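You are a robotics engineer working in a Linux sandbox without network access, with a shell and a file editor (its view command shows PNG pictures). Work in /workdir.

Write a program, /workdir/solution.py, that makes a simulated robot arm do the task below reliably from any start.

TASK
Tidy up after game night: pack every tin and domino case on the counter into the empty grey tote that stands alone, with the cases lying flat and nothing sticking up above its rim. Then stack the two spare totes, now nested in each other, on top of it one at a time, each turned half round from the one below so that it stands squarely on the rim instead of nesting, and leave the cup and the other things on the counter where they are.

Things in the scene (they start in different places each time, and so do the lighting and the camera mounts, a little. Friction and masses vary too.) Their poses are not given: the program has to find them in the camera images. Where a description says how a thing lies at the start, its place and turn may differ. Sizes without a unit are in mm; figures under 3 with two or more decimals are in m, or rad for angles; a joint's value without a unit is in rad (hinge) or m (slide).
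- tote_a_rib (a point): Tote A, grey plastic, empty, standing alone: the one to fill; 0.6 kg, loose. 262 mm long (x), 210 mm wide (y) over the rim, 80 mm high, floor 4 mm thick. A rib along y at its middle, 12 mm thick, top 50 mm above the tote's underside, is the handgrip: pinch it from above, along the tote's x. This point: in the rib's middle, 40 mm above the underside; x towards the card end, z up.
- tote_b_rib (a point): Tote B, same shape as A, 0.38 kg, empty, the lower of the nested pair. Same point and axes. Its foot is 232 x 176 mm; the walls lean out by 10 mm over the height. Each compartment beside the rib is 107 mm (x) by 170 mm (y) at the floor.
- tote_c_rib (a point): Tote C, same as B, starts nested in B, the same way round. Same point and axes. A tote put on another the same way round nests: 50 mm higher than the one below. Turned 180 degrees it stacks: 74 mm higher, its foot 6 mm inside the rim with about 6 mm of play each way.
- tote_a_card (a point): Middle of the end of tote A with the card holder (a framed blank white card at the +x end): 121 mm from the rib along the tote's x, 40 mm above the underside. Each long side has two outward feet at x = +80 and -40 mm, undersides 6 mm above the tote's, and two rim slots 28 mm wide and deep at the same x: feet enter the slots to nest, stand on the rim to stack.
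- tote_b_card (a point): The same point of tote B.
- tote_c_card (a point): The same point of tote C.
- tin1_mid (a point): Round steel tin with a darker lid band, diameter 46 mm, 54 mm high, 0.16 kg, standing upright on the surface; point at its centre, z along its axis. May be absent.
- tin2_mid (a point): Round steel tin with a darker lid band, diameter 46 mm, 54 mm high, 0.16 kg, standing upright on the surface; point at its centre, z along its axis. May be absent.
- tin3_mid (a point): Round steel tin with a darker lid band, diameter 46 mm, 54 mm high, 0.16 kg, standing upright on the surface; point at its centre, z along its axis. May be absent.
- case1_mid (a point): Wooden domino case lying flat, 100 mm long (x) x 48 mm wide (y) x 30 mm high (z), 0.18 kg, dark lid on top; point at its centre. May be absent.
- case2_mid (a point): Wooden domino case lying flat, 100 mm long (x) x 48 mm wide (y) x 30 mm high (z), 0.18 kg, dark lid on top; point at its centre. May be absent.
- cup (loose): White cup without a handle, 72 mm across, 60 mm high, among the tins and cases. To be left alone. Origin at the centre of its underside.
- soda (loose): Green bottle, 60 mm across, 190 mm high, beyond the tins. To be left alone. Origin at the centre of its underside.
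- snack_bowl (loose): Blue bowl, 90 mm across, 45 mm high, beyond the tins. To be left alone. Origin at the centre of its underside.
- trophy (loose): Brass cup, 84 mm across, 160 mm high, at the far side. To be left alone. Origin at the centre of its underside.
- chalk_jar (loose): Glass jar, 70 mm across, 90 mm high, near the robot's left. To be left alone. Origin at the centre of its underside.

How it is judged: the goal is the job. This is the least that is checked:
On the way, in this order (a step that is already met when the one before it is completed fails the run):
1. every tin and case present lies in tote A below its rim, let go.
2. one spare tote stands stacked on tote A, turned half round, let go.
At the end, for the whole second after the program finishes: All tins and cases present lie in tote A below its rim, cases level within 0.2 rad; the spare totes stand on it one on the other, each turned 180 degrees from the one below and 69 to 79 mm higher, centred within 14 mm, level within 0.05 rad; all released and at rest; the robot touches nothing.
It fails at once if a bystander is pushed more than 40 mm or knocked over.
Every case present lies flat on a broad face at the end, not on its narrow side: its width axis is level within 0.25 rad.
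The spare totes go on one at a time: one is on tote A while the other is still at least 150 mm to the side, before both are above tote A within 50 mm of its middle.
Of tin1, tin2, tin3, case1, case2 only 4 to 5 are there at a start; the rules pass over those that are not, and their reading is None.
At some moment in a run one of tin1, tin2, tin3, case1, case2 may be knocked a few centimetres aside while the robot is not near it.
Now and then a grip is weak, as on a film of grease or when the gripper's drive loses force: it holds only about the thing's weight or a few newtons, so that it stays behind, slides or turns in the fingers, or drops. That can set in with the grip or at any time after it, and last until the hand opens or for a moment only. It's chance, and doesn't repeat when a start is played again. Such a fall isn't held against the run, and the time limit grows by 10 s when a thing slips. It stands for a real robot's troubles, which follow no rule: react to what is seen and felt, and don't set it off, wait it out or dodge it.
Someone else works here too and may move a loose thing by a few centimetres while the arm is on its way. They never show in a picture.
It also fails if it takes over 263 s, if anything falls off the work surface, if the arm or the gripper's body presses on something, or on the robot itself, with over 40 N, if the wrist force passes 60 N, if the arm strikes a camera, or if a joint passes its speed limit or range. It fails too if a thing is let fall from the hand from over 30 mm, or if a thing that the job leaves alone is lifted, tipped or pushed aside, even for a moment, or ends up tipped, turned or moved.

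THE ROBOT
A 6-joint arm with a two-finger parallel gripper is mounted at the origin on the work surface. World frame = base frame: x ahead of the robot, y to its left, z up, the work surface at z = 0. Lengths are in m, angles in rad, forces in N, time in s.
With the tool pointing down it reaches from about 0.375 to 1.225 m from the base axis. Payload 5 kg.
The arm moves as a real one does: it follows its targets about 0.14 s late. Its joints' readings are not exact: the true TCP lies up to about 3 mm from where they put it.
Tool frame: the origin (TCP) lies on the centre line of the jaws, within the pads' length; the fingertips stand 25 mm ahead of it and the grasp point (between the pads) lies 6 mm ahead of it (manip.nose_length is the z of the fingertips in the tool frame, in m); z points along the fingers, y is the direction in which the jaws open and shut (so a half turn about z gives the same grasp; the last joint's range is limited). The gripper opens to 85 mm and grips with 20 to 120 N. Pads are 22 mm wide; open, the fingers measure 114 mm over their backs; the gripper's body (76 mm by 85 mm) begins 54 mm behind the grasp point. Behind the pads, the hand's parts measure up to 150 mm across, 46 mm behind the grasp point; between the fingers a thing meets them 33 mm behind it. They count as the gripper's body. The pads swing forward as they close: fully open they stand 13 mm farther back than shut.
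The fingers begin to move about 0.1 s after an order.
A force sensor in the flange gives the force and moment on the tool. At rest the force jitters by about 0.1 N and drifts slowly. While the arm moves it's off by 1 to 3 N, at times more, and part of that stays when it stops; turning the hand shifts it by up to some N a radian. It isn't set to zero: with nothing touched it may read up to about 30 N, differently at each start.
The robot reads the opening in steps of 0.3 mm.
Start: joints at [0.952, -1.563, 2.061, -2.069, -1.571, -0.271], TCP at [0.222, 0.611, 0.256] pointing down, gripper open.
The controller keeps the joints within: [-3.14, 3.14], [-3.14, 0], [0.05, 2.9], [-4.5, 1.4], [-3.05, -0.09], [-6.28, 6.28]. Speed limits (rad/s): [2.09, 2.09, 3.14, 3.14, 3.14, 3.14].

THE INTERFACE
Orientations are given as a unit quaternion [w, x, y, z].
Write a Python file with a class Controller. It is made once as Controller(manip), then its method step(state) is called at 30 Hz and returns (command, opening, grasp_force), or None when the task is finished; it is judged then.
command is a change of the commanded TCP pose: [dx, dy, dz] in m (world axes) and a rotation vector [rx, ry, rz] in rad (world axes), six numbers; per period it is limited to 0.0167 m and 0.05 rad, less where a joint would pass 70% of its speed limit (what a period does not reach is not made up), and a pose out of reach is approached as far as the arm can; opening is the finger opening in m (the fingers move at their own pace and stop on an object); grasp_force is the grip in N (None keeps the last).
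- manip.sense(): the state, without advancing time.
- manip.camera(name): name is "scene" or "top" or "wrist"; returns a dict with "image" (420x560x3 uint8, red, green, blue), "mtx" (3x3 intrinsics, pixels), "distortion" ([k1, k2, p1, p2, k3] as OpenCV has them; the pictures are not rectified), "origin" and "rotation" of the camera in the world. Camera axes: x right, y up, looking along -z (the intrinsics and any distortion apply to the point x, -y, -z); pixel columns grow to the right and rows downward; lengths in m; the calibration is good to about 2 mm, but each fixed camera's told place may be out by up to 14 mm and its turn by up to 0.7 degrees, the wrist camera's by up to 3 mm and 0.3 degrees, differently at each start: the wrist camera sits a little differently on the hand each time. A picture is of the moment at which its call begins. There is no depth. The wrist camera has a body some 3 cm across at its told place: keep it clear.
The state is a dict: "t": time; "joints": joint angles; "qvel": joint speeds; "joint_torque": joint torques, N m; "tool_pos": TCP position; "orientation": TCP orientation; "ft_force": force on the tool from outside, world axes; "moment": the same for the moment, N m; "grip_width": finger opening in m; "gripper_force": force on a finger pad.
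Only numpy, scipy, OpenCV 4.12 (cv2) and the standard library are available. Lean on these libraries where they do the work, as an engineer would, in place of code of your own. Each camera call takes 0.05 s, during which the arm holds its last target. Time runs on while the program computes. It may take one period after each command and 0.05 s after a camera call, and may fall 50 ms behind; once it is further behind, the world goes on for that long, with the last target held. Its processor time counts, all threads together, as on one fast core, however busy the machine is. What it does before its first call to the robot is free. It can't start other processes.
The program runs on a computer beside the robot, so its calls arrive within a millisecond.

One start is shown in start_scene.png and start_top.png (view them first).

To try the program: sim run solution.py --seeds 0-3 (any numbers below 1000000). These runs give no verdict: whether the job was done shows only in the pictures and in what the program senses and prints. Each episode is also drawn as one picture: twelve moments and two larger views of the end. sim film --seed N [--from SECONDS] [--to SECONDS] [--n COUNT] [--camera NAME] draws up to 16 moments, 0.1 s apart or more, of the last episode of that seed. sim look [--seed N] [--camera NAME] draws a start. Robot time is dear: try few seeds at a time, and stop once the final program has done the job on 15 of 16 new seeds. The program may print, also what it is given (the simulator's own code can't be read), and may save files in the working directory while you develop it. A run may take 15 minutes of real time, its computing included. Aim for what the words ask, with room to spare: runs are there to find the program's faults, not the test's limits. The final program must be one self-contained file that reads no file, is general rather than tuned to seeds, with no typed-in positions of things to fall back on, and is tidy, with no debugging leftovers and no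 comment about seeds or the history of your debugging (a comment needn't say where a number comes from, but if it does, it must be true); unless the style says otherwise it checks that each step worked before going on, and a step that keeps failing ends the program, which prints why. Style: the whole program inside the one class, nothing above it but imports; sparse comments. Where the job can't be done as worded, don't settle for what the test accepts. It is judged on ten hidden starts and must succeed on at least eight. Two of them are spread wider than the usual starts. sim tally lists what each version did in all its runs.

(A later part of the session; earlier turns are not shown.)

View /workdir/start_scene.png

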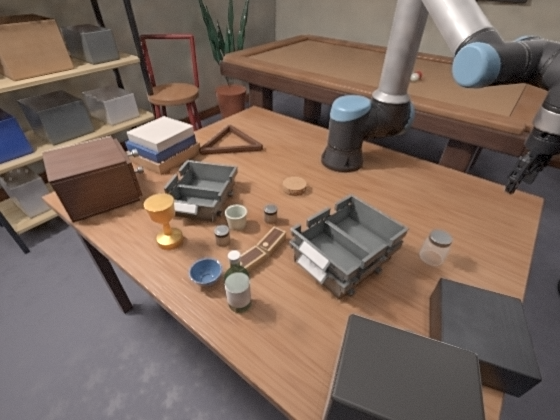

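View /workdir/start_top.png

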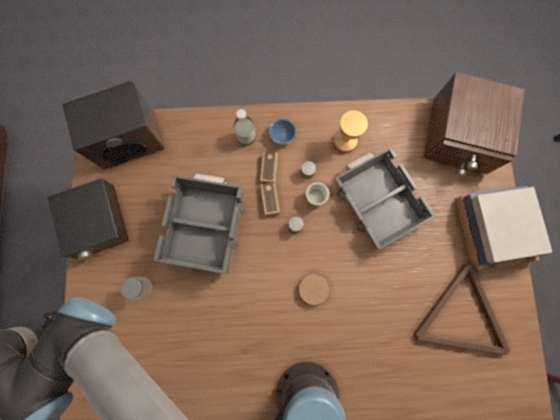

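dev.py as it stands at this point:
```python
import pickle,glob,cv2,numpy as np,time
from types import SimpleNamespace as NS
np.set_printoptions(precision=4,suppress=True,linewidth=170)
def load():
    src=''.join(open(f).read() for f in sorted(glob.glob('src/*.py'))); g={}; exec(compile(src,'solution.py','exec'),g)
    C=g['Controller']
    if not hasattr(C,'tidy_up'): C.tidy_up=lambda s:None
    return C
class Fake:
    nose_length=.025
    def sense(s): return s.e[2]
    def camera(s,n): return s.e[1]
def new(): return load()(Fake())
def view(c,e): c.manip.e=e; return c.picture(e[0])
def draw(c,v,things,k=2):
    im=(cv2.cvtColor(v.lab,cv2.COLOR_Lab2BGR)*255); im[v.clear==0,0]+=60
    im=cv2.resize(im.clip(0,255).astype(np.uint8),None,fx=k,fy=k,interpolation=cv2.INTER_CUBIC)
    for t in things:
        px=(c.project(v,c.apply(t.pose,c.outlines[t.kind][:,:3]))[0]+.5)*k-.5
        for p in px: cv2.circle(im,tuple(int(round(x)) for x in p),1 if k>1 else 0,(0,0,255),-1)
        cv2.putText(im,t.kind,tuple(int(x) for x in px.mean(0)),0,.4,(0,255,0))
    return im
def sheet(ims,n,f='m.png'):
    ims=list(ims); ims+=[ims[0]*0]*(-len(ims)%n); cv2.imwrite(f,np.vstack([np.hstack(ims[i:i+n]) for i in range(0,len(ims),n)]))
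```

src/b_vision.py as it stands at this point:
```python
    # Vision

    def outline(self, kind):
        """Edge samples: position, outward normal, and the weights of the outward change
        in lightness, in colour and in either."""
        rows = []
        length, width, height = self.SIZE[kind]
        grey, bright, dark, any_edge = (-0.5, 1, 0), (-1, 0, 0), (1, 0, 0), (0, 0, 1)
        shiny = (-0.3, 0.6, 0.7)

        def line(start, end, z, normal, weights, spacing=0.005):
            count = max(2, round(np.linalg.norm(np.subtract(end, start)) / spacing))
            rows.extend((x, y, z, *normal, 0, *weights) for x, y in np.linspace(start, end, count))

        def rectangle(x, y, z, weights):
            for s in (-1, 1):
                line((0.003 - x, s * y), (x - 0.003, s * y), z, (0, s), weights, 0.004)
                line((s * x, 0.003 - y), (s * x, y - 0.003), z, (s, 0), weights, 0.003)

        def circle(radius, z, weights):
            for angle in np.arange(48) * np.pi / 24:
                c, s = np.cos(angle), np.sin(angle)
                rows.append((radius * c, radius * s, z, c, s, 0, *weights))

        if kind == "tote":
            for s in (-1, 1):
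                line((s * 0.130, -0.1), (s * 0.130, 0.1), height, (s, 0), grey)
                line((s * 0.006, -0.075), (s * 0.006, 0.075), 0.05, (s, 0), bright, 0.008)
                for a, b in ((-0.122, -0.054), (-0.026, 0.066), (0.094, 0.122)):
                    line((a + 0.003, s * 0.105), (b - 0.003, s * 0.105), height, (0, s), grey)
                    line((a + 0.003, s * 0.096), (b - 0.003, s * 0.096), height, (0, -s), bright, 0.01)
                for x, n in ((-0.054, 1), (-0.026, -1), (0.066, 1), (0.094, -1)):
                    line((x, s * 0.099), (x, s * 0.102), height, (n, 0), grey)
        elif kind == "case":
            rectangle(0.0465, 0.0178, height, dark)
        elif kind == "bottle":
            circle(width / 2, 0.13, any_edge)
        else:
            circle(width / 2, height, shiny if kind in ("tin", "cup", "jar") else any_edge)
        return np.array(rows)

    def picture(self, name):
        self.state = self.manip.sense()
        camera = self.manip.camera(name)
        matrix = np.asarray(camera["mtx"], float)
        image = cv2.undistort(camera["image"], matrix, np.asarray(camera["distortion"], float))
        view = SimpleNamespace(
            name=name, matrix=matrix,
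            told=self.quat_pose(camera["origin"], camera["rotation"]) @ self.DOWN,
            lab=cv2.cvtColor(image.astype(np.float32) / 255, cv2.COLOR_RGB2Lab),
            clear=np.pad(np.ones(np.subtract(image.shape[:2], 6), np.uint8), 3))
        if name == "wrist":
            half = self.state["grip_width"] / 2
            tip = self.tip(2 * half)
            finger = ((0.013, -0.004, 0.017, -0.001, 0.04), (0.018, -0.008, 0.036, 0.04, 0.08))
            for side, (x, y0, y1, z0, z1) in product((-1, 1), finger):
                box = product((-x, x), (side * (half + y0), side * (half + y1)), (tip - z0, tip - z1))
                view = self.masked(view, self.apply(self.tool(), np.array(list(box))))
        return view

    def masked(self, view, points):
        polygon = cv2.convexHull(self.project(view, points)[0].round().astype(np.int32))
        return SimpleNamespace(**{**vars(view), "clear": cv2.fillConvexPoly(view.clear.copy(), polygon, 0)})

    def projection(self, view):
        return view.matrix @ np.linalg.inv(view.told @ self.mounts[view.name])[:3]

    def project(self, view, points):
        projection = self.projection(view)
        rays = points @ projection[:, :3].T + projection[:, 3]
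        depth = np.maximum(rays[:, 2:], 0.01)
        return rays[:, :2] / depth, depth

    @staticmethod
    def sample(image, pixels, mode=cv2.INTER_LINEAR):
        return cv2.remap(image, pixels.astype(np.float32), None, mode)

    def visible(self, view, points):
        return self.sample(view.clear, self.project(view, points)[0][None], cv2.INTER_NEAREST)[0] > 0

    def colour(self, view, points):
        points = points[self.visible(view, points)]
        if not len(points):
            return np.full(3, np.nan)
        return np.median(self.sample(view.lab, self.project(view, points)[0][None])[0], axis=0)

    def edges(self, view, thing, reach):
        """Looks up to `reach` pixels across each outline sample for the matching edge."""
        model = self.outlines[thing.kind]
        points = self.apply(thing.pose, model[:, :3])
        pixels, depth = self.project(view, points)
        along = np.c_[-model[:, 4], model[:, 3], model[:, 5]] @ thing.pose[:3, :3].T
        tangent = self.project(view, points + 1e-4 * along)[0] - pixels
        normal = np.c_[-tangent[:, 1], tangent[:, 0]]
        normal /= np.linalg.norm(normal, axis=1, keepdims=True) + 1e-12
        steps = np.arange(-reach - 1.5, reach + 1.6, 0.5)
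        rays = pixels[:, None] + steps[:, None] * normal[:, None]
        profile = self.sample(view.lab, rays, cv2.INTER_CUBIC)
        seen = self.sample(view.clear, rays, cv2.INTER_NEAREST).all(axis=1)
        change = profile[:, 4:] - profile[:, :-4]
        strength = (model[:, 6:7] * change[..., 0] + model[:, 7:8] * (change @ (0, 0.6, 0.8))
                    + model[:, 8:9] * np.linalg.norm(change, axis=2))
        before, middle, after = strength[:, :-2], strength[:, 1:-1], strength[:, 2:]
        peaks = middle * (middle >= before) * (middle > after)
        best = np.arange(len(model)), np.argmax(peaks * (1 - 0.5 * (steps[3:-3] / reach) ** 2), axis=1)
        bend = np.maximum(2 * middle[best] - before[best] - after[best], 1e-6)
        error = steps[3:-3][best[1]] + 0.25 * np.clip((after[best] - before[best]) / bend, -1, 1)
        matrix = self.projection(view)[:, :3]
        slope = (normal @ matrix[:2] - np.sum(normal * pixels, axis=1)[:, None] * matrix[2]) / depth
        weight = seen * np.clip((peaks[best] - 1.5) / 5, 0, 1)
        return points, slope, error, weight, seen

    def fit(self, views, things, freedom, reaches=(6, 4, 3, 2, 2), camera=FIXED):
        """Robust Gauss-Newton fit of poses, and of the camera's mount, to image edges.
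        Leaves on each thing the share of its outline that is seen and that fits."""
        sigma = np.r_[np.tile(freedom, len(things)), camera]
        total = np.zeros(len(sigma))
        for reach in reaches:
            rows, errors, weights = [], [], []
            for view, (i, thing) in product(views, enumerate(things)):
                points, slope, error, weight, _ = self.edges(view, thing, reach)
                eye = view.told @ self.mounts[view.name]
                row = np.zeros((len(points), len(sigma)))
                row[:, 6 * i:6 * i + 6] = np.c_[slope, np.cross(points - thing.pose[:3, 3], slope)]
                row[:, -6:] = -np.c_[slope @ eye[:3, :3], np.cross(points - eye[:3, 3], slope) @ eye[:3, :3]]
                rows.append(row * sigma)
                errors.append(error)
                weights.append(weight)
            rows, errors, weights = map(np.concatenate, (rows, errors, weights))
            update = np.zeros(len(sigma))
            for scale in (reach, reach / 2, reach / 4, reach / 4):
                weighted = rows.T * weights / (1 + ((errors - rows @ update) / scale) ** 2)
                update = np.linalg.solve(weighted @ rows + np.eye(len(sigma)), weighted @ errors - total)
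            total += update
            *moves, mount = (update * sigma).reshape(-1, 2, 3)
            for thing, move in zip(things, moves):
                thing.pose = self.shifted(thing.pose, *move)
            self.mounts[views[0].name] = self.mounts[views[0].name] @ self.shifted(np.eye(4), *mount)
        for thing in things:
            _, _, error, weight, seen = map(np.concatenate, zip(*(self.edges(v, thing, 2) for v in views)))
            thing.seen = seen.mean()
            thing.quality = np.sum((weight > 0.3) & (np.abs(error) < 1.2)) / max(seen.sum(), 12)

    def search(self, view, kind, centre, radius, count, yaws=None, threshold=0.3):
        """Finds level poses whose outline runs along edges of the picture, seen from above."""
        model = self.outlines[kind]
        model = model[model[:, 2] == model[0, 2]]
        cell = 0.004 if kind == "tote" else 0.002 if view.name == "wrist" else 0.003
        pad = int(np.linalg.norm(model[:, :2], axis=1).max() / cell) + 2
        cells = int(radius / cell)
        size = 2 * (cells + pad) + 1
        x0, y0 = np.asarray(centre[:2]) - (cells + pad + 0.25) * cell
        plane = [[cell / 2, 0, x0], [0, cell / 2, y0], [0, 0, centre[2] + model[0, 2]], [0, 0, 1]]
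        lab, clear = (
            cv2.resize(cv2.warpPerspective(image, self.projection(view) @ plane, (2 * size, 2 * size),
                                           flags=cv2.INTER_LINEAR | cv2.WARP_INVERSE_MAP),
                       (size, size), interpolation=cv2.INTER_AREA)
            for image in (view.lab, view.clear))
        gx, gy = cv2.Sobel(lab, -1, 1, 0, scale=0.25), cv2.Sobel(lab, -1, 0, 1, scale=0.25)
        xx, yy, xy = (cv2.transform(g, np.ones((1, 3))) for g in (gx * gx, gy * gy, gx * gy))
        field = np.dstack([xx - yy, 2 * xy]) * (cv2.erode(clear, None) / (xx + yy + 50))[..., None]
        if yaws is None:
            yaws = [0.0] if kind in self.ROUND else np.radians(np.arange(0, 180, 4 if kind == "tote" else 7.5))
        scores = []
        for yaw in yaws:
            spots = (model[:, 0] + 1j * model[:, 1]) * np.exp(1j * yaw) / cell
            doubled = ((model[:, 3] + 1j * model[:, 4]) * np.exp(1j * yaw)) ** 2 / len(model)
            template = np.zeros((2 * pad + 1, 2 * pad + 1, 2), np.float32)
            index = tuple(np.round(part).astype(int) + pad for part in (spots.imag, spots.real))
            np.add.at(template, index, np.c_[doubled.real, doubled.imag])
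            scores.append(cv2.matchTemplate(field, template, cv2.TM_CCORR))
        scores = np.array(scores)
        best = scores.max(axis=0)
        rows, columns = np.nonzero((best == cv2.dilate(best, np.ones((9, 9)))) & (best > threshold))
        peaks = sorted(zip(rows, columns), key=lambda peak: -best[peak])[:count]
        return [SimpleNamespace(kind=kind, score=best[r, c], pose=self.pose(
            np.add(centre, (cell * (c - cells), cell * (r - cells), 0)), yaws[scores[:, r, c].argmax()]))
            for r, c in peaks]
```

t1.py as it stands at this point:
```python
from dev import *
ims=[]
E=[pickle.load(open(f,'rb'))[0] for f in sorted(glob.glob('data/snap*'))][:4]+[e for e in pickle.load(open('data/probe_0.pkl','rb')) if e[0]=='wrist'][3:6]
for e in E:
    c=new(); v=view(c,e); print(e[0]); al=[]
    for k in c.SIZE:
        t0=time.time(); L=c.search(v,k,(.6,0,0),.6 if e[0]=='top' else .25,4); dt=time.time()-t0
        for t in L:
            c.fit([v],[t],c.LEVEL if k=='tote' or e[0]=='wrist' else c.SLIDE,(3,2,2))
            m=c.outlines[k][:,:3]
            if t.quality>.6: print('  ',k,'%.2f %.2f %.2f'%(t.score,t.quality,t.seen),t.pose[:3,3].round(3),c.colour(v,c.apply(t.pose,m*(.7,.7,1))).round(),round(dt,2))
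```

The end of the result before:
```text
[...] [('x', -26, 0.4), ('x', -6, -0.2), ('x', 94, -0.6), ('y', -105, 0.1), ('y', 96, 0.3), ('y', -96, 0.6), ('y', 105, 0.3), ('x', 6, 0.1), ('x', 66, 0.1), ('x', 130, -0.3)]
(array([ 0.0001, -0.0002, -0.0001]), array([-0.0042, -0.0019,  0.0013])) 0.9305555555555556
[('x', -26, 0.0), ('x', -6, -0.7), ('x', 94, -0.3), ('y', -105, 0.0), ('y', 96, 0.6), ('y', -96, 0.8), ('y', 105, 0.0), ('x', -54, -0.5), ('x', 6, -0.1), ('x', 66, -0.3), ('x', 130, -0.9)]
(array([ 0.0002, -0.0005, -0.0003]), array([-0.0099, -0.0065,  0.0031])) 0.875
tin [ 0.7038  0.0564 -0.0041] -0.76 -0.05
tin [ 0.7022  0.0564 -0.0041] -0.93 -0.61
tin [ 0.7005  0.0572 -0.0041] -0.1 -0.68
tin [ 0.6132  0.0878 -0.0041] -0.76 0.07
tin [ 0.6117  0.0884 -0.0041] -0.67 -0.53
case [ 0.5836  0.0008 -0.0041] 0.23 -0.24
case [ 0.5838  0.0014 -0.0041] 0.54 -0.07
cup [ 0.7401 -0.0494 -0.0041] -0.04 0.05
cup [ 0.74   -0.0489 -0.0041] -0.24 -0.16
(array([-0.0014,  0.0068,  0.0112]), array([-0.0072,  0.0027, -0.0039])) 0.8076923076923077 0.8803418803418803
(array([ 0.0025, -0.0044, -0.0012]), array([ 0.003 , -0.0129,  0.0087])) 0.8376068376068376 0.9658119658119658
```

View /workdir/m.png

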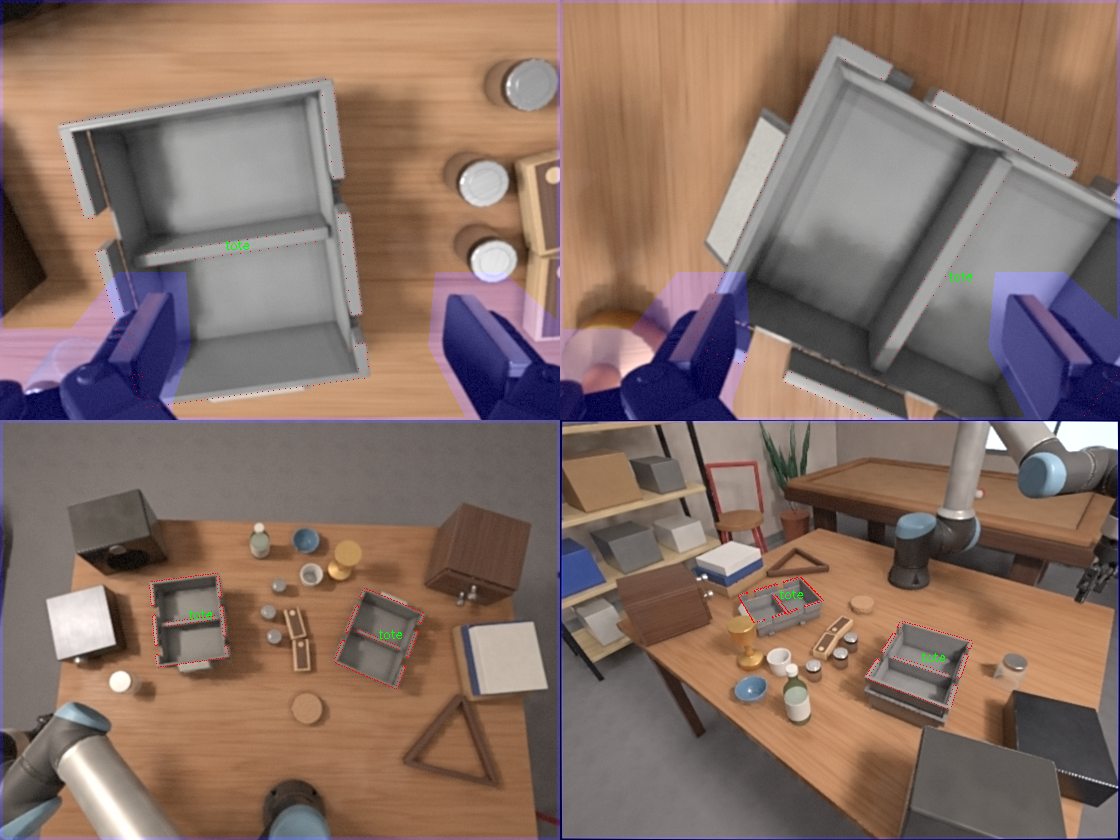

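```bash
cd /workdir; python3 - <<'E'
s=open('src/b_vision.py').read()
s=s.replace("s * 0.130","s * 0.1296").replace("s * 0.096","s * 0.0955").replace("rectangle(0.0465, 0.0178","rectangle(0.0468, 0.0177")
s=s.replace('''            circle(width / 2, 0.13, any_edge)
        else:
            circle(width / 2, height, shiny if kind in ("tin", "cup", "jar") else any_edge)''','''            circle(0.014, height, bright)
        elif kind in ("bowl", "trophy"):
            circle(width / 2, height, any_edge)
        else:
            circle({"tin": 0.0224, "cup": 0.036, "jar": 0.032}[kind], height, shiny)''')
s=s.replace("in lightness, in colour and in either.","in lightness, towards the colour of wood, and of any kind.")
s+='''    def plausible(self, view, thing):
        rim = self.outlines[thing.kind][:, :3]

        def colour(scale):
            return self.colour(view, self.apply(thing.pose, rim * scale))

        light, a, b = colour((1.5, 1.5, 0.7) if thing.kind == "bottle" else (0.7, 0.7, 1))
        if thing.kind == "case":
            frame = colour((1.03, 1.18, 1))
            return a > 3 and frame[0] > light + 8 and frame[2] > 12
        if thing.kind == "bowl":
            return b < -4
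        if thing.kind == "trophy":
            return b > 24 and a < 0.3 * b
        if thing.kind == "bottle":
            return b > 0 and a < 0.1 * b - 2
        return np.hypot(a, b) < 16 and b > -5 and light > 22

    def detect(self, view, kind, centre, radius, count):
        found = []
        for thing in self.search(view, kind, centre, radius, count):
            if self.plausible(view, thing):
                self.fit([view], [thing], self.SLIDE, (6, 3, 2) if view.name == "wrist" else (2, 2, 1.5))
                if thing.quality > 0.6 and thing.seen > 0.45:
                    found.append(thing)
        return found

    def scan(self, view, centre, radius):
        """Brings the list of small things up to date with what the picture shows."""
        found = []
        for kind in self.BYSTANDERS + ("tin", "case"):
            found += self.detect(view, kind, (*centre[:2], self.floor), radius, 12)
        kept = []
        for thing in sorted(found, key=lambda t: (t.kind != "bottle", -t.score)):
            taken = thing.kind in self.BYSTANDERS and any(t.kind == thing.kind for t in kept)
            sure = thing.kind == "bottle" or thing.score > 0.5 * thing.seen and thing.quality > 0.7
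            if sure and not taken and not any(self.overlap(thing, t) for t in kept):
                kept.append(thing)
        for thing in kept:
            if self.inside(thing):
                thing.pose[2, 3] += 0.004
                self.fit([view], [thing], self.SLIDE, (4, 2))
        for thing in self.things:
            outline = self.apply(thing.pose, self.outlines[thing.kind][:, :3])
            in_view = (np.abs(thing.pose[:2, 3] - centre[:2]).max() < radius
                       and self.visible(view, outline).mean() > 0.9
                       and (view.name == "wrist" or not self.inside(thing)))
            if thing.kind == "tote":
                kept.append(thing)
            elif thing.kind in self.BYSTANDERS:
                if all(t.kind != thing.kind for t in kept):
                    kept.append(thing)
            elif not in_view and not any(self.overlap(thing, t) for t in kept if t.kind != "tote"):
                kept.append(thing)
        self.things = kept

    def overlap(self, a, b):
        return self.apart(a.pose, b.pose) < (self.SIZE[a.kind][1] + self.SIZE[b.kind][1]) / 2 - 0.008

    def inside(self, thing):
        x, y = (np.linalg.inv(self.base.pose) @ thing.pose)[:2, 3]
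        return abs(x) < 0.125 and abs(y) < 0.1

'''
open('src/b_vision.py','w').write(s)
E
cat > t3.py <<'E'
from dev import *
ims=[]
for f in sorted(glob.glob('data/snap*')):
    e=pickle.load(open(f,'rb'))[0]; c=new(); v=view(c,e); c.floor=0
    T=c.search(v,'tote',(.6,0,.025),.55,6,threshold=.2)
    for t in T: c.fit([v],[t],c.LEVEL,(4,3,2,2))
    print([('%.2f %.2f %d'%(t.score,t.quality,c.plausible(v,t)),t.pose[:3,3].round(2).tolist()) for t in T[:4]])
    c.base=T[0]; t0=time.time(); c.scan(v,np.array((.6,0)),.55); print('   ',round(time.time()-t0,2),['%s %.2f %.2f'%(t.kind,t.score,t.quality) for t in c.things])
    ims.append(draw(c,v,c.things+T[:2],1)[60:340,60:500])
sheet([cv2.resize(i,None,fx=1.4,fy=1.4) for i in ims],3)
E
python3 t3.py
```

View /workdir/m.png

```text
[('0.57 0.91 1', [0.5, -0.24, 0.05]), ('0.43 0.78 1', [0.54, 0.28, 0.0]), ('0.32 0.40 1', [0.52, 0.3, 0.08]), ('0.31 0.45 1', [0.49, -0.22, 0.01])]
    0.45 ['bottle 0.73 1.00', 'tin 0.85 1.00', 'tin 0.84 1.00', 'trophy 0.81 1.00', 'tin 0.79 1.00', 'bowl 0.79 0.85', 'cup 0.75 1.00', 'case 0.68 0.84', 'jar 0.65 0.88', 'case 0.63 0.95']
[('0.47 0.79 1', [0.49, 0.3, 0.04]), ('0.41 0.79 1', [0.55, -0.28, -0.01]), ('0.30 0.38 1', [0.53, -0.22, 0.08]), ('0.28 0.17 0', [0.74, 0.15, 0.03])]
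    0.48 ['bottle 0.87 0.96', 'cup 0.83 1.00', 'tin 0.80 1.00', 'bowl 0.75 0.83', 'tin 0.73 1.00', 'case 0.64 0.86', 'trophy 0.59 1.00', 'case 0.53 0.89', 'jar 0.50 0.79']
[('0.55 0.79 1', [0.49, 0.29, 0.05]), ('0.47 0.77 1', [0.46, -0.32, 0.0]), ('0.34 0.53 1', [0.47, 0.27, 0.05]), ('0.31 0.45 1', [0.52, 0.34, 0.05])]
    0.51 ['bottle 0.82 0.90', 'tin 0.87 1.00', 'cup 0.86 0.94', 'tin 0.85 1.00', 'tin 0.84 1.00', 'bowl 0.76 0.96', 'trophy 0.75 1.00', 'jar 0.66 0.92']
[('0.42 0.76 1', [0.5, 0.37, -0.0]), ('0.41 0.79 1', [0.5, -0.26, 0.05]), ('0.33 0.19 1', [0.85, 0.54, 0.05]), ('0.31 0.36 1', [0.47, 0.32, 0.08])]
    0.46 ['cup 0.86 0.96', 'jar 0.83 1.00', 'bowl 0.76 0.94', 'tin 0.74 1.00', 'tin 0.72 0.92', 'trophy 0.71 1.00', 'case 0.71 1.00', 'tin 0.68 1.00', 'case 0.62 0.97']
[('0.54 0.77 1', [0.55, -0.26, 0.05]), ('0.43 0.79 1', [0.54, 0.34, 0.01]), ('0.34 0.44 1', [0.58, -0.25, 0.07]), ('0.34 0.42 1', [0.52, 0.36, 0.09])]
    0.5 ['bottle 0.85 0.92', 'tin 0.94 1.00', 'tin 0.87 1.00', 'cup 0.86 1.00', 'tin 0.83 1.00', 'bowl 0.78 0.85', 'jar 0.77 1.00', 'trophy 0.63 1.00', 'case 0.58 1.00', 'case 0.56 0.98']
[('0.60 0.88 1', [0.58, -0.31, 0.06]), ('0.57 0.91 1', [0.59, 0.27, 0.01]), ('0.36 0.38 1', [0.57, 0.23, 0.04]), ('0.30 0.28 1', [0.59, 0.22, 0.04])]
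    0.5 ['jar 0.91 1.00', 'tin 0.85 1.00', 'tin 0.82 1.00', 'cup 0.81 0.88', 'tin 0.78 1.00', 'bowl 0.75 0.81', 'case 0.71 1.00', 'trophy 0.52 1.00']
[('0.61 0.91 1', [0.49, 0.34, 0.01]), ('0.39 0.74 1', [0.49, -0.35, 0.07]), ('0.33 0.29 1', [0.82, 0.5, 0.09]), ('0.31 0.41 1', [0.5, 0.29, 0.01])]
    0.52 ['tin 0.81 1.00', 'tin 0.81 1.00', 'cup 0.81 1.00', 'bowl 0.77 0.90', 'tin 0.75 1.00', 'jar 0.69 0.96', 'case 0.66 0.98']
[('0.57 0.92 1', [0.51, 0.3, 0.01]), ('0.56 0.92 1', [0.53, -0.33, 0.06]), ('0.32 0.45 1', [0.62, 0.34, 0.0]), ('0.31 0.43 1', [0.49, -0.43, 0.06])]
    0.48 ['tin 0.92 1.00', 'tin 0.89 1.00', 'tin 0.88 1.00', 'trophy 0.87 1.00', 'cup 0.85 1.00', 'bowl 0.73 0.88', 'jar 0.62 1.00', 'case 0.59 0.98']
[('0.59 0.92 1', [0.49, -0.31, 0.01]), ('0.43 0.74 1', [0.53, 0.33, 0.06]), ('0.33 0.46 1', [0.37, -0.35, 0.03]), ('0.33 0.33 0', [0.26, -0.4, 0.03])]
    0.51 ['bottle 0.83 0.85', 'tin 0.86 1.00', 'tin 0.86 1.00', 'tin 0.86 1.00', 'cup 0.82 0.90', 'jar 0.77 1.00', 'bowl 0.75 0.94', 'case 0.61 0.94']
[('0.45 0.77 1', [0.51, -0.36, 0.01]), ('0.40 0.76 1', [0.5, 0.32, 0.05]), ('0.29 0.31 1', [0.49, -0.38, 0.04]), ('0.28 0.30 1', [0.55, -0.39, 0.01])]
    0.48 ['bottle 0.84 1.00', 'cup 0.83 1.00', 'tin 0.78 1.00', 'tin 0.70 1.00', 'tin 0.70 1.00', 'bowl 0.63 0.98', 'case 0.57 0.92', 'jar 0.56 0.75']
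[('0.55 0.85 1', [0.6, -0.25, 0.07]), ('0.41 0.73 1', [0.54, 0.33, 0.01]), ('0.29 0.47 1', [0.52, 0.34, 0.11]), ('0.29 0.26 0', [0.63, 0.5, 0.0])]
    0.51 ['jar 0.91 1.00', 'tin 0.88 1.00', 'cup 0.84 1.00', 'tin 0.84 1.00', 'tin 0.76 1.00', 'bowl 0.72 1.00', 'case 0.64 0.84', 'trophy 0.61 0.90']
[('0.55 0.91 1', [0.56, 0.3, 0.05]), ('0.36 0.80 1', [0.5, -0.33, -0.01]), ('0.32 0.17 1', [0.86, 0.55, 0.03]), ('0.28 0.15 0', [0.76, 0.05, 0.06])]
    0.5 ['cup 0.81 1.00', 'tin 0.76 1.00', 'bowl 0.74 0.85', 'tin 0.71 1.00', 'case 0.66 0.97', 'case 0.64 0.95', 'jar 0.58 0.98', 'trophy 0.55 1.00']
```

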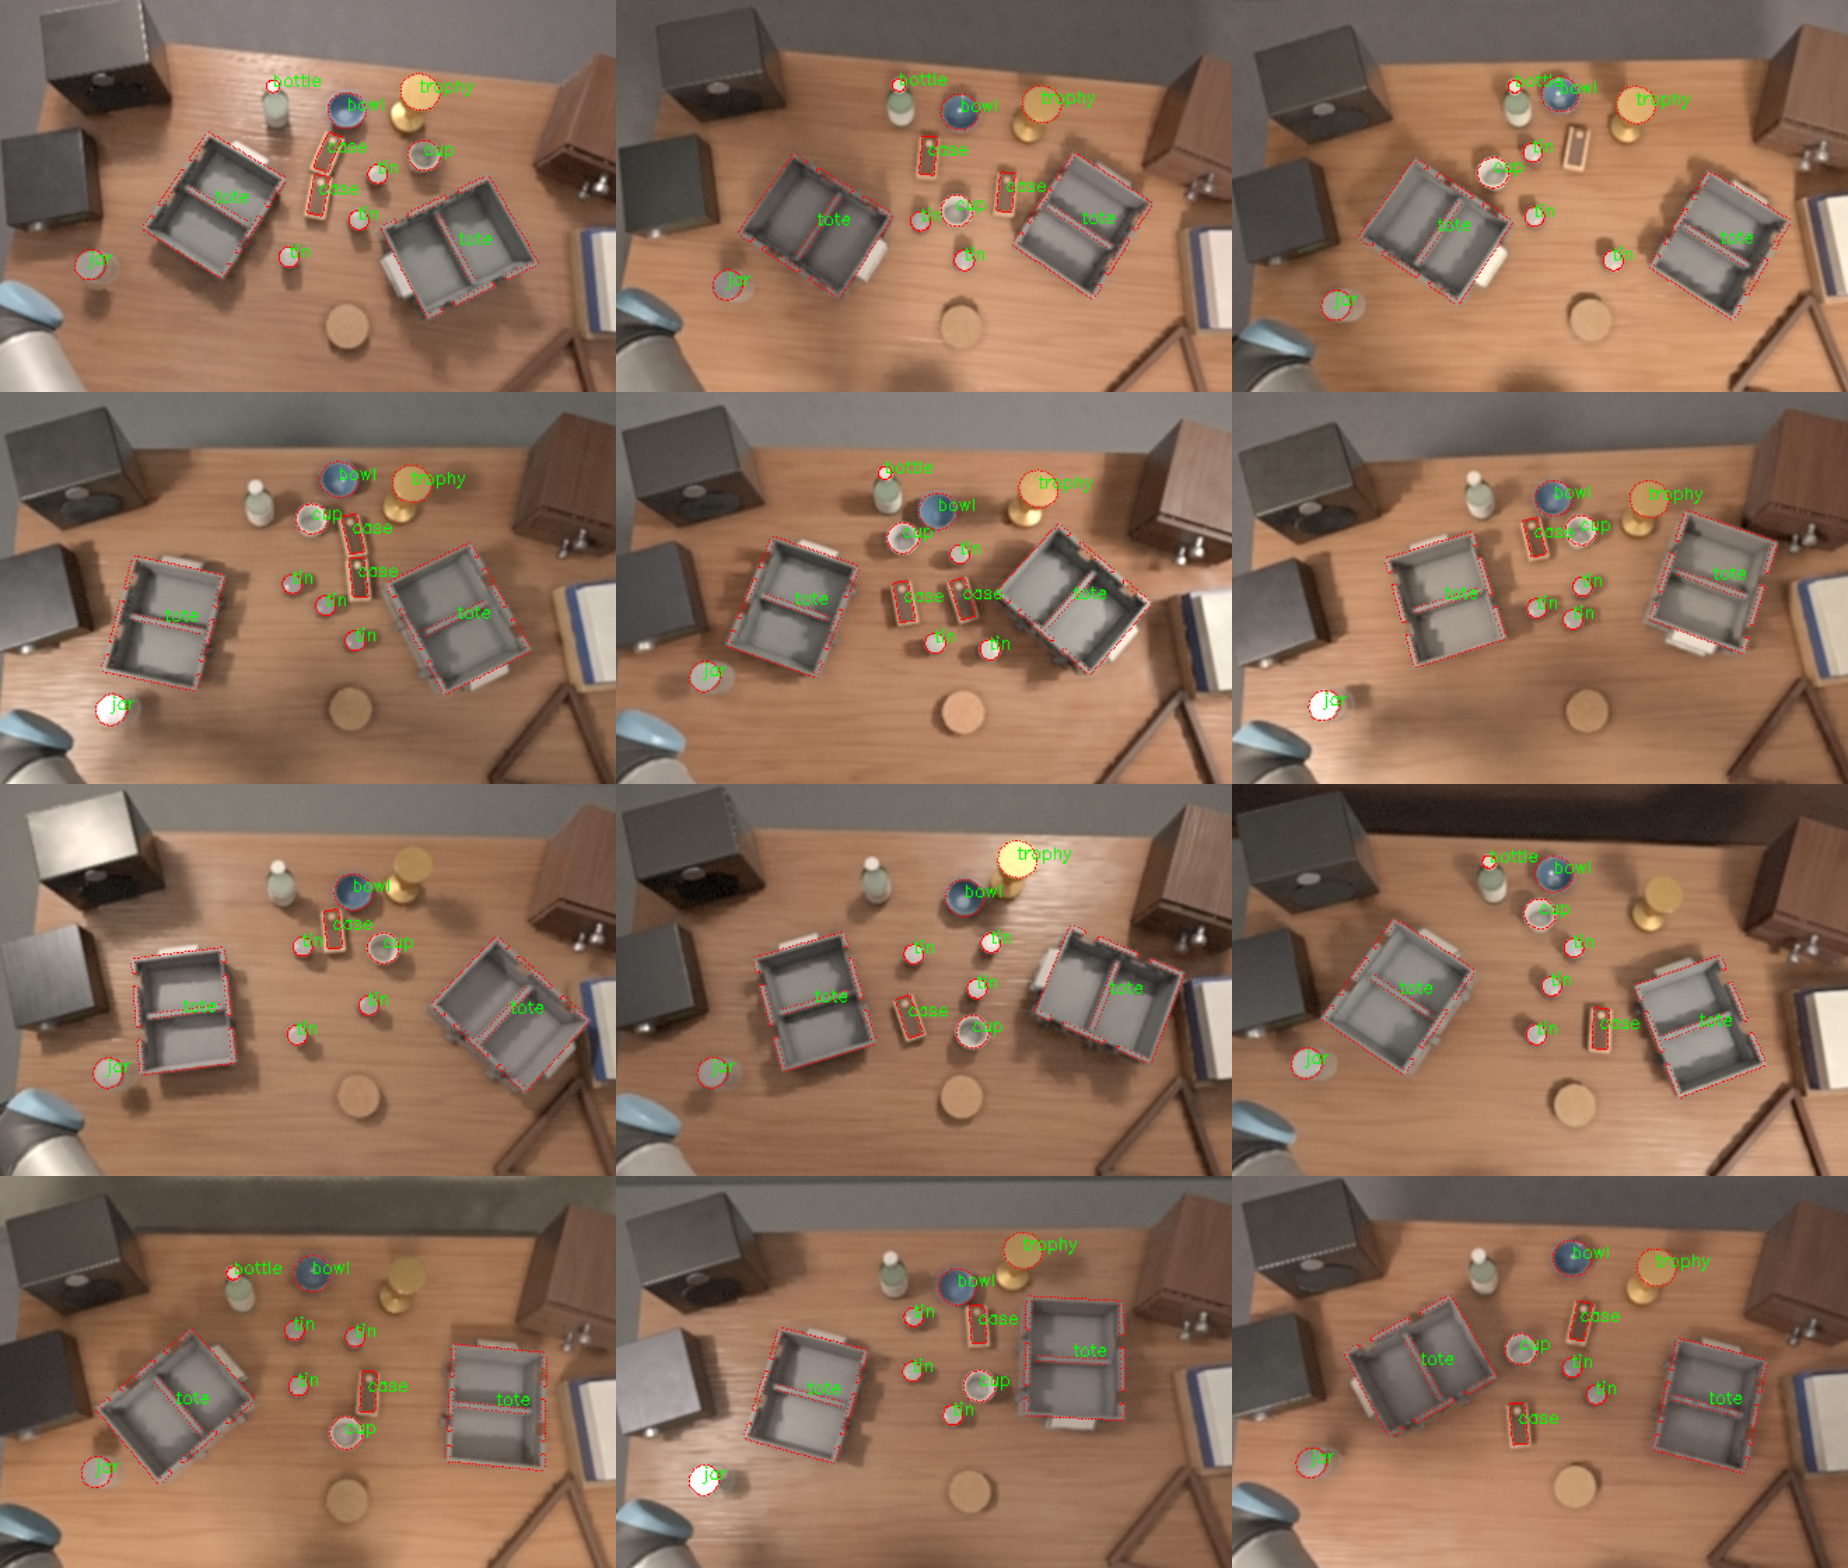

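```bash
cd /workdir; cat > t4.py <<'E'
from dev import *
for f in sorted(glob.glob('data/snap*')):
    e=pickle.load(open(f,'rb'))[0]; c=new(); v=view(c,e); print()
    for k in ('bottle','trophy','case'):
        for t in c.search(v,k,(.6,0,0),.55,5,threshold=.2):
            c.fit([v],[t],c.SLIDE,(2,2,1.5)); col=lambda s:c.colour(v,c.apply(t.pose,c.outlines[k][:,:3]*s)).round().astype(int)
            i=col((.6,.6,1))
            if k=='bottle' and i[2]<16 and i[0]>60: x=col((1,1,.7)),col((1.5,1.5,.7))
            elif k=='trophy' and i[2]>22: x=''
            elif k=='case' and i[1]>3: x=col((1.03,1.18,1))
            else: continue
            print(k,'%.2f %.2f'%(t.score,t.quality),t.pose[:2,3].round(2),i,x)
E
python3 t4.py
```

```text

bottle 0.73 1.00 [0.78 0.17] [97  1  7] (array([73, -4,  9]), array([73, -2,  9]))
bottle 0.54 1.00 [0.73 0.02] [ 68  -1 -11] (array([55,  1, -5]), array([43,  4,  0]))
bottle 0.53 0.71 [ 0.65 -0.51] [62  2  6] (array([28,  5,  7]), array([28,  7, 11]))
trophy 0.81 1.00 [ 0.82 -0.14] [80  8 39] 
trophy 0.72 1.00 [ 0.31 -0.03] [64 11 24] 
case 0.68 0.84 [0.7  0.04] [48 12 18] [76 10 20]
case 0.63 0.95 [0.6  0.05] [50 11 17] [75 10 20]
case 0.45 0.81 [0.72 0.04] [48 12 18] [71  9 19]

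bottle 0.87 0.96 [0.79 0.14] [85  3 10] (array([61, -8, 13]), array([60, -5, 13]))
bottle 0.51 0.71 [ 0.42 -0.02] [78  5  5] (array([73,  7, 11]), array([65, 12, 19]))
bottle 0.49 0.77 [0.44 0.15] [82  2  9] (array([76,  4, 10]), array([61,  6, 12]))
bottle 0.49 0.79 [0.49 0.07] [71  5  5] (array([57,  9, 14]), array([63, 12, 20]))
trophy 0.59 1.00 [ 0.78 -0.16] [66  9 36] 
trophy 0.38 0.69 [ 0.3  -0.03] [69 12 28] 
trophy 0.38 0.62 [ 0.32 -0.02] [68 12 27] 
case 0.64 0.86 [0.69 0.07] [42 11 18] [65 11 21]
case 0.53 0.89 [ 0.61 -0.12] [47 12 18] [68 11 22]

bottle 0.82 0.90 [0.78 0.12] [92  2 13] (array([66, -6, 15]), array([65, -3, 15]))
bottle 0.53 0.73 [0.43 0.15] [96  0 13] (array([88,  3, 15]), array([64,  6, 17]))
bottle 0.53 0.73 [0.38 0.18] [97 -1 13] (array([85,  3, 14]), array([63,  7, 17]))
trophy 0.75 1.00 [ 0.75 -0.14] [75  9 40] 
trophy 0.51 1.00 [ 0.3  -0.03] [72 11 28] 
case 0.65 0.84 [ 0.7  -0.02] [51 10 19] [75 11 23]
case 0.45 0.42 [ 0.53 -0.54] [48 13 23] [43 13 23]

bottle 0.87 1.00 [0.76 0.16] [89  2  9] (array([67, -2, 10]), array([68,  0, 11]))
trophy 0.71 1.00 [ 0.78 -0.17] [64  7 35] 
trophy 0.67 1.00 [ 0.31 -0.02] [52 10 23] 
case 0.71 1.00 [ 0.61 -0.07] [36  9 16] [66  7 19]
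case 0.62 0.97 [ 0.71 -0.06] [37  9 17] [63  8 19]
case 0.42 0.33 [ 0.52 -0.52] [54  9 22] [47 10 20]
case 0.42 0.22 [ 0.43 -0.18] [49  4  9] [48  3  7]
case 0.39 0.38 [0.65 0.35] [67  4 10] [55  6 13]

bottle 0.85 0.92 [0.8  0.14] [90  3 10] (array([64, -6, 12]), array([64, -4, 12]))
bottle 0.53 0.69 [0.45 0.03] [81  1  8] (array([78,  2,  9]), array([62,  7, 14]))
bottle 0.50 0.56 [ 0.43 -0.08] [87  0  7] (array([83,  1,  7]), array([61,  3, 10]))
trophy 0.71 1.00 [ 0.31 -0.02] [72 15 27] 
trophy 0.63 1.00 [ 0.78 -0.18] [76 10 38] 
case 0.58 1.00 [0.56 0.1 ] [44  9 15] [62  9 20]
case 0.56 0.98 [ 0.57 -0.03] [35  7 13] [57  8 17]
case 0.48 0.55 [0.54 0.13] [39 12 19] [48 13 22]
case 0.45 0.42 [0.56 0.  ] [38 11 18] [46 13 21]

bottle 0.84 1.00 [0.82 0.19] [89  5 13] (array([69, -2, 12]), array([69,  0, 13]))
bottle 0.55 0.56 [0.53 0.07] [72  1  8] (array([52,  6, 13]), array([52, 10, 17]))
trophy 0.68 1.00 [ 0.33 -0.02] [58 12 26] 
trophy 0.52 1.00 [ 0.76 -0.19] [64  9 36] 
case 0.71 1.00 [0.73 0.07] [39 14 20] [67 12 23]

bottle 0.87 1.00 [0.78 0.14] [92  2 12] (array([68, -2, 10]), array([69,  0, 11]))
bottle 0.44 0.54 [0.62 0.09] [73  4  7] (array([69,  5,  9]), array([57,  8, 13]))
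trophy 0.59 1.00 [ 0.32 -0.04] [60 12 24] 
trophy 0.47 1.00 [ 0.81 -0.15] [59  8 33] 
case 0.66 0.98 [0.7  0.02] [45 11 17] [68  9 20]

bottle 0.89 1.00 [0.78 0.18] [88  4 10] (array([61, -3,  9]), array([61, -1, 10]))
bottle 0.75 1.00 [ 0.71 -0.01] [63 -1 -5] (array([47, -1, -5]), array([41,  0, -3]))
bottle 0.55 0.77 [ 0.63 -0.07] [92  4  6] (array([87,  4,  7]), array([60,  7, 12]))
bottle 0.50 0.73 [ 0.53 -0.04] [82  4  5] (array([78,  4,  5]), array([61,  6, 10]))
trophy 0.87 1.00 [ 0.81 -0.13] [ 98 -11  39] 
trophy 0.73 1.00 [ 0.31 -0.02] [63 11 26] 
case 0.59 0.98 [0.49 0.09] [41  8 15] [62  9 19]

bottle 0.83 0.85 [0.81 0.15] [86  2 12] (array([60, -5, 12]), array([59, -3, 12]))
bottle 0.49 0.67 [ 0.62 -0.03] [78  2  5] (array([51,  8, 15]), array([57, 11, 19]))
trophy 0.64 1.00 [ 0.32 -0.03] [70 10 27] 
trophy 0.49 1.00 [ 0.76 -0.22] [64  7 35] 
case 0.61 0.94 [ 0.48 -0.1 ] [43 12 19] [70 11 21]
case 0.42 0.66 [ 0.19 -0.37] [38  9 13] [55 10 17]

bottle 0.84 1.00 [0.77 0.21] [80  3 11] (array([57, -4, 14]), array([57, -2, 15]))
bottle 0.49 0.52 [0.53 0.07] [64  5  6] (array([49,  8, 13]), array([49, 11, 19]))
trophy 0.44 0.98 [ 0.31 -0.03] [56 10 25] 
trophy 0.32 0.90 [ 0.78 -0.16] [53  7 30] 
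case 0.57 0.92 [ 0.55 -0.09] [38  9 16] [59  9 20]

bottle 0.88 1.00 [0.81 0.14] [83  3  9] (array([53, -2, 10]), array([53, -1, 11]))
bottle 0.55 0.77 [0.56 0.1 ] [72  0  8] (array([57,  4, 12]), array([52,  8, 16]))
bottle 0.47 0.73 [0.67 0.09] [66  0  7] (array([48,  9, 16]), array([53, 10, 18]))
trophy 0.61 0.90 [ 0.84 -0.15] [60  7 32] 
trophy 0.60 1.00 [ 0.33 -0.02] [60 10 25] 
case 0.64 0.84 [ 0.71 -0.06] [40 11 17] [61  9 19]
case 0.48 0.30 [ 0.47 -0.28] [69  4  9] [46  6 11]

bottle 0.84 0.98 [0.78 0.18] [86  4 10] (array([58, -2, 11]), array([58,  0, 12]))
trophy 0.69 1.00 [ 0.32 -0.03] [67 11 28] 
trophy 0.55 1.00 [ 0.78 -0.19] [62  9 35] 
case 0.66 0.97 [0.45 0.1 ] [38 11 16] [61 11 20]
case 0.64 0.95 [ 0.69 -0.04] [34 10 16] [59 10 20]
case 0.35 0.20 [ 0.91 -0.03] [52 14 21] [48 11 16]
```

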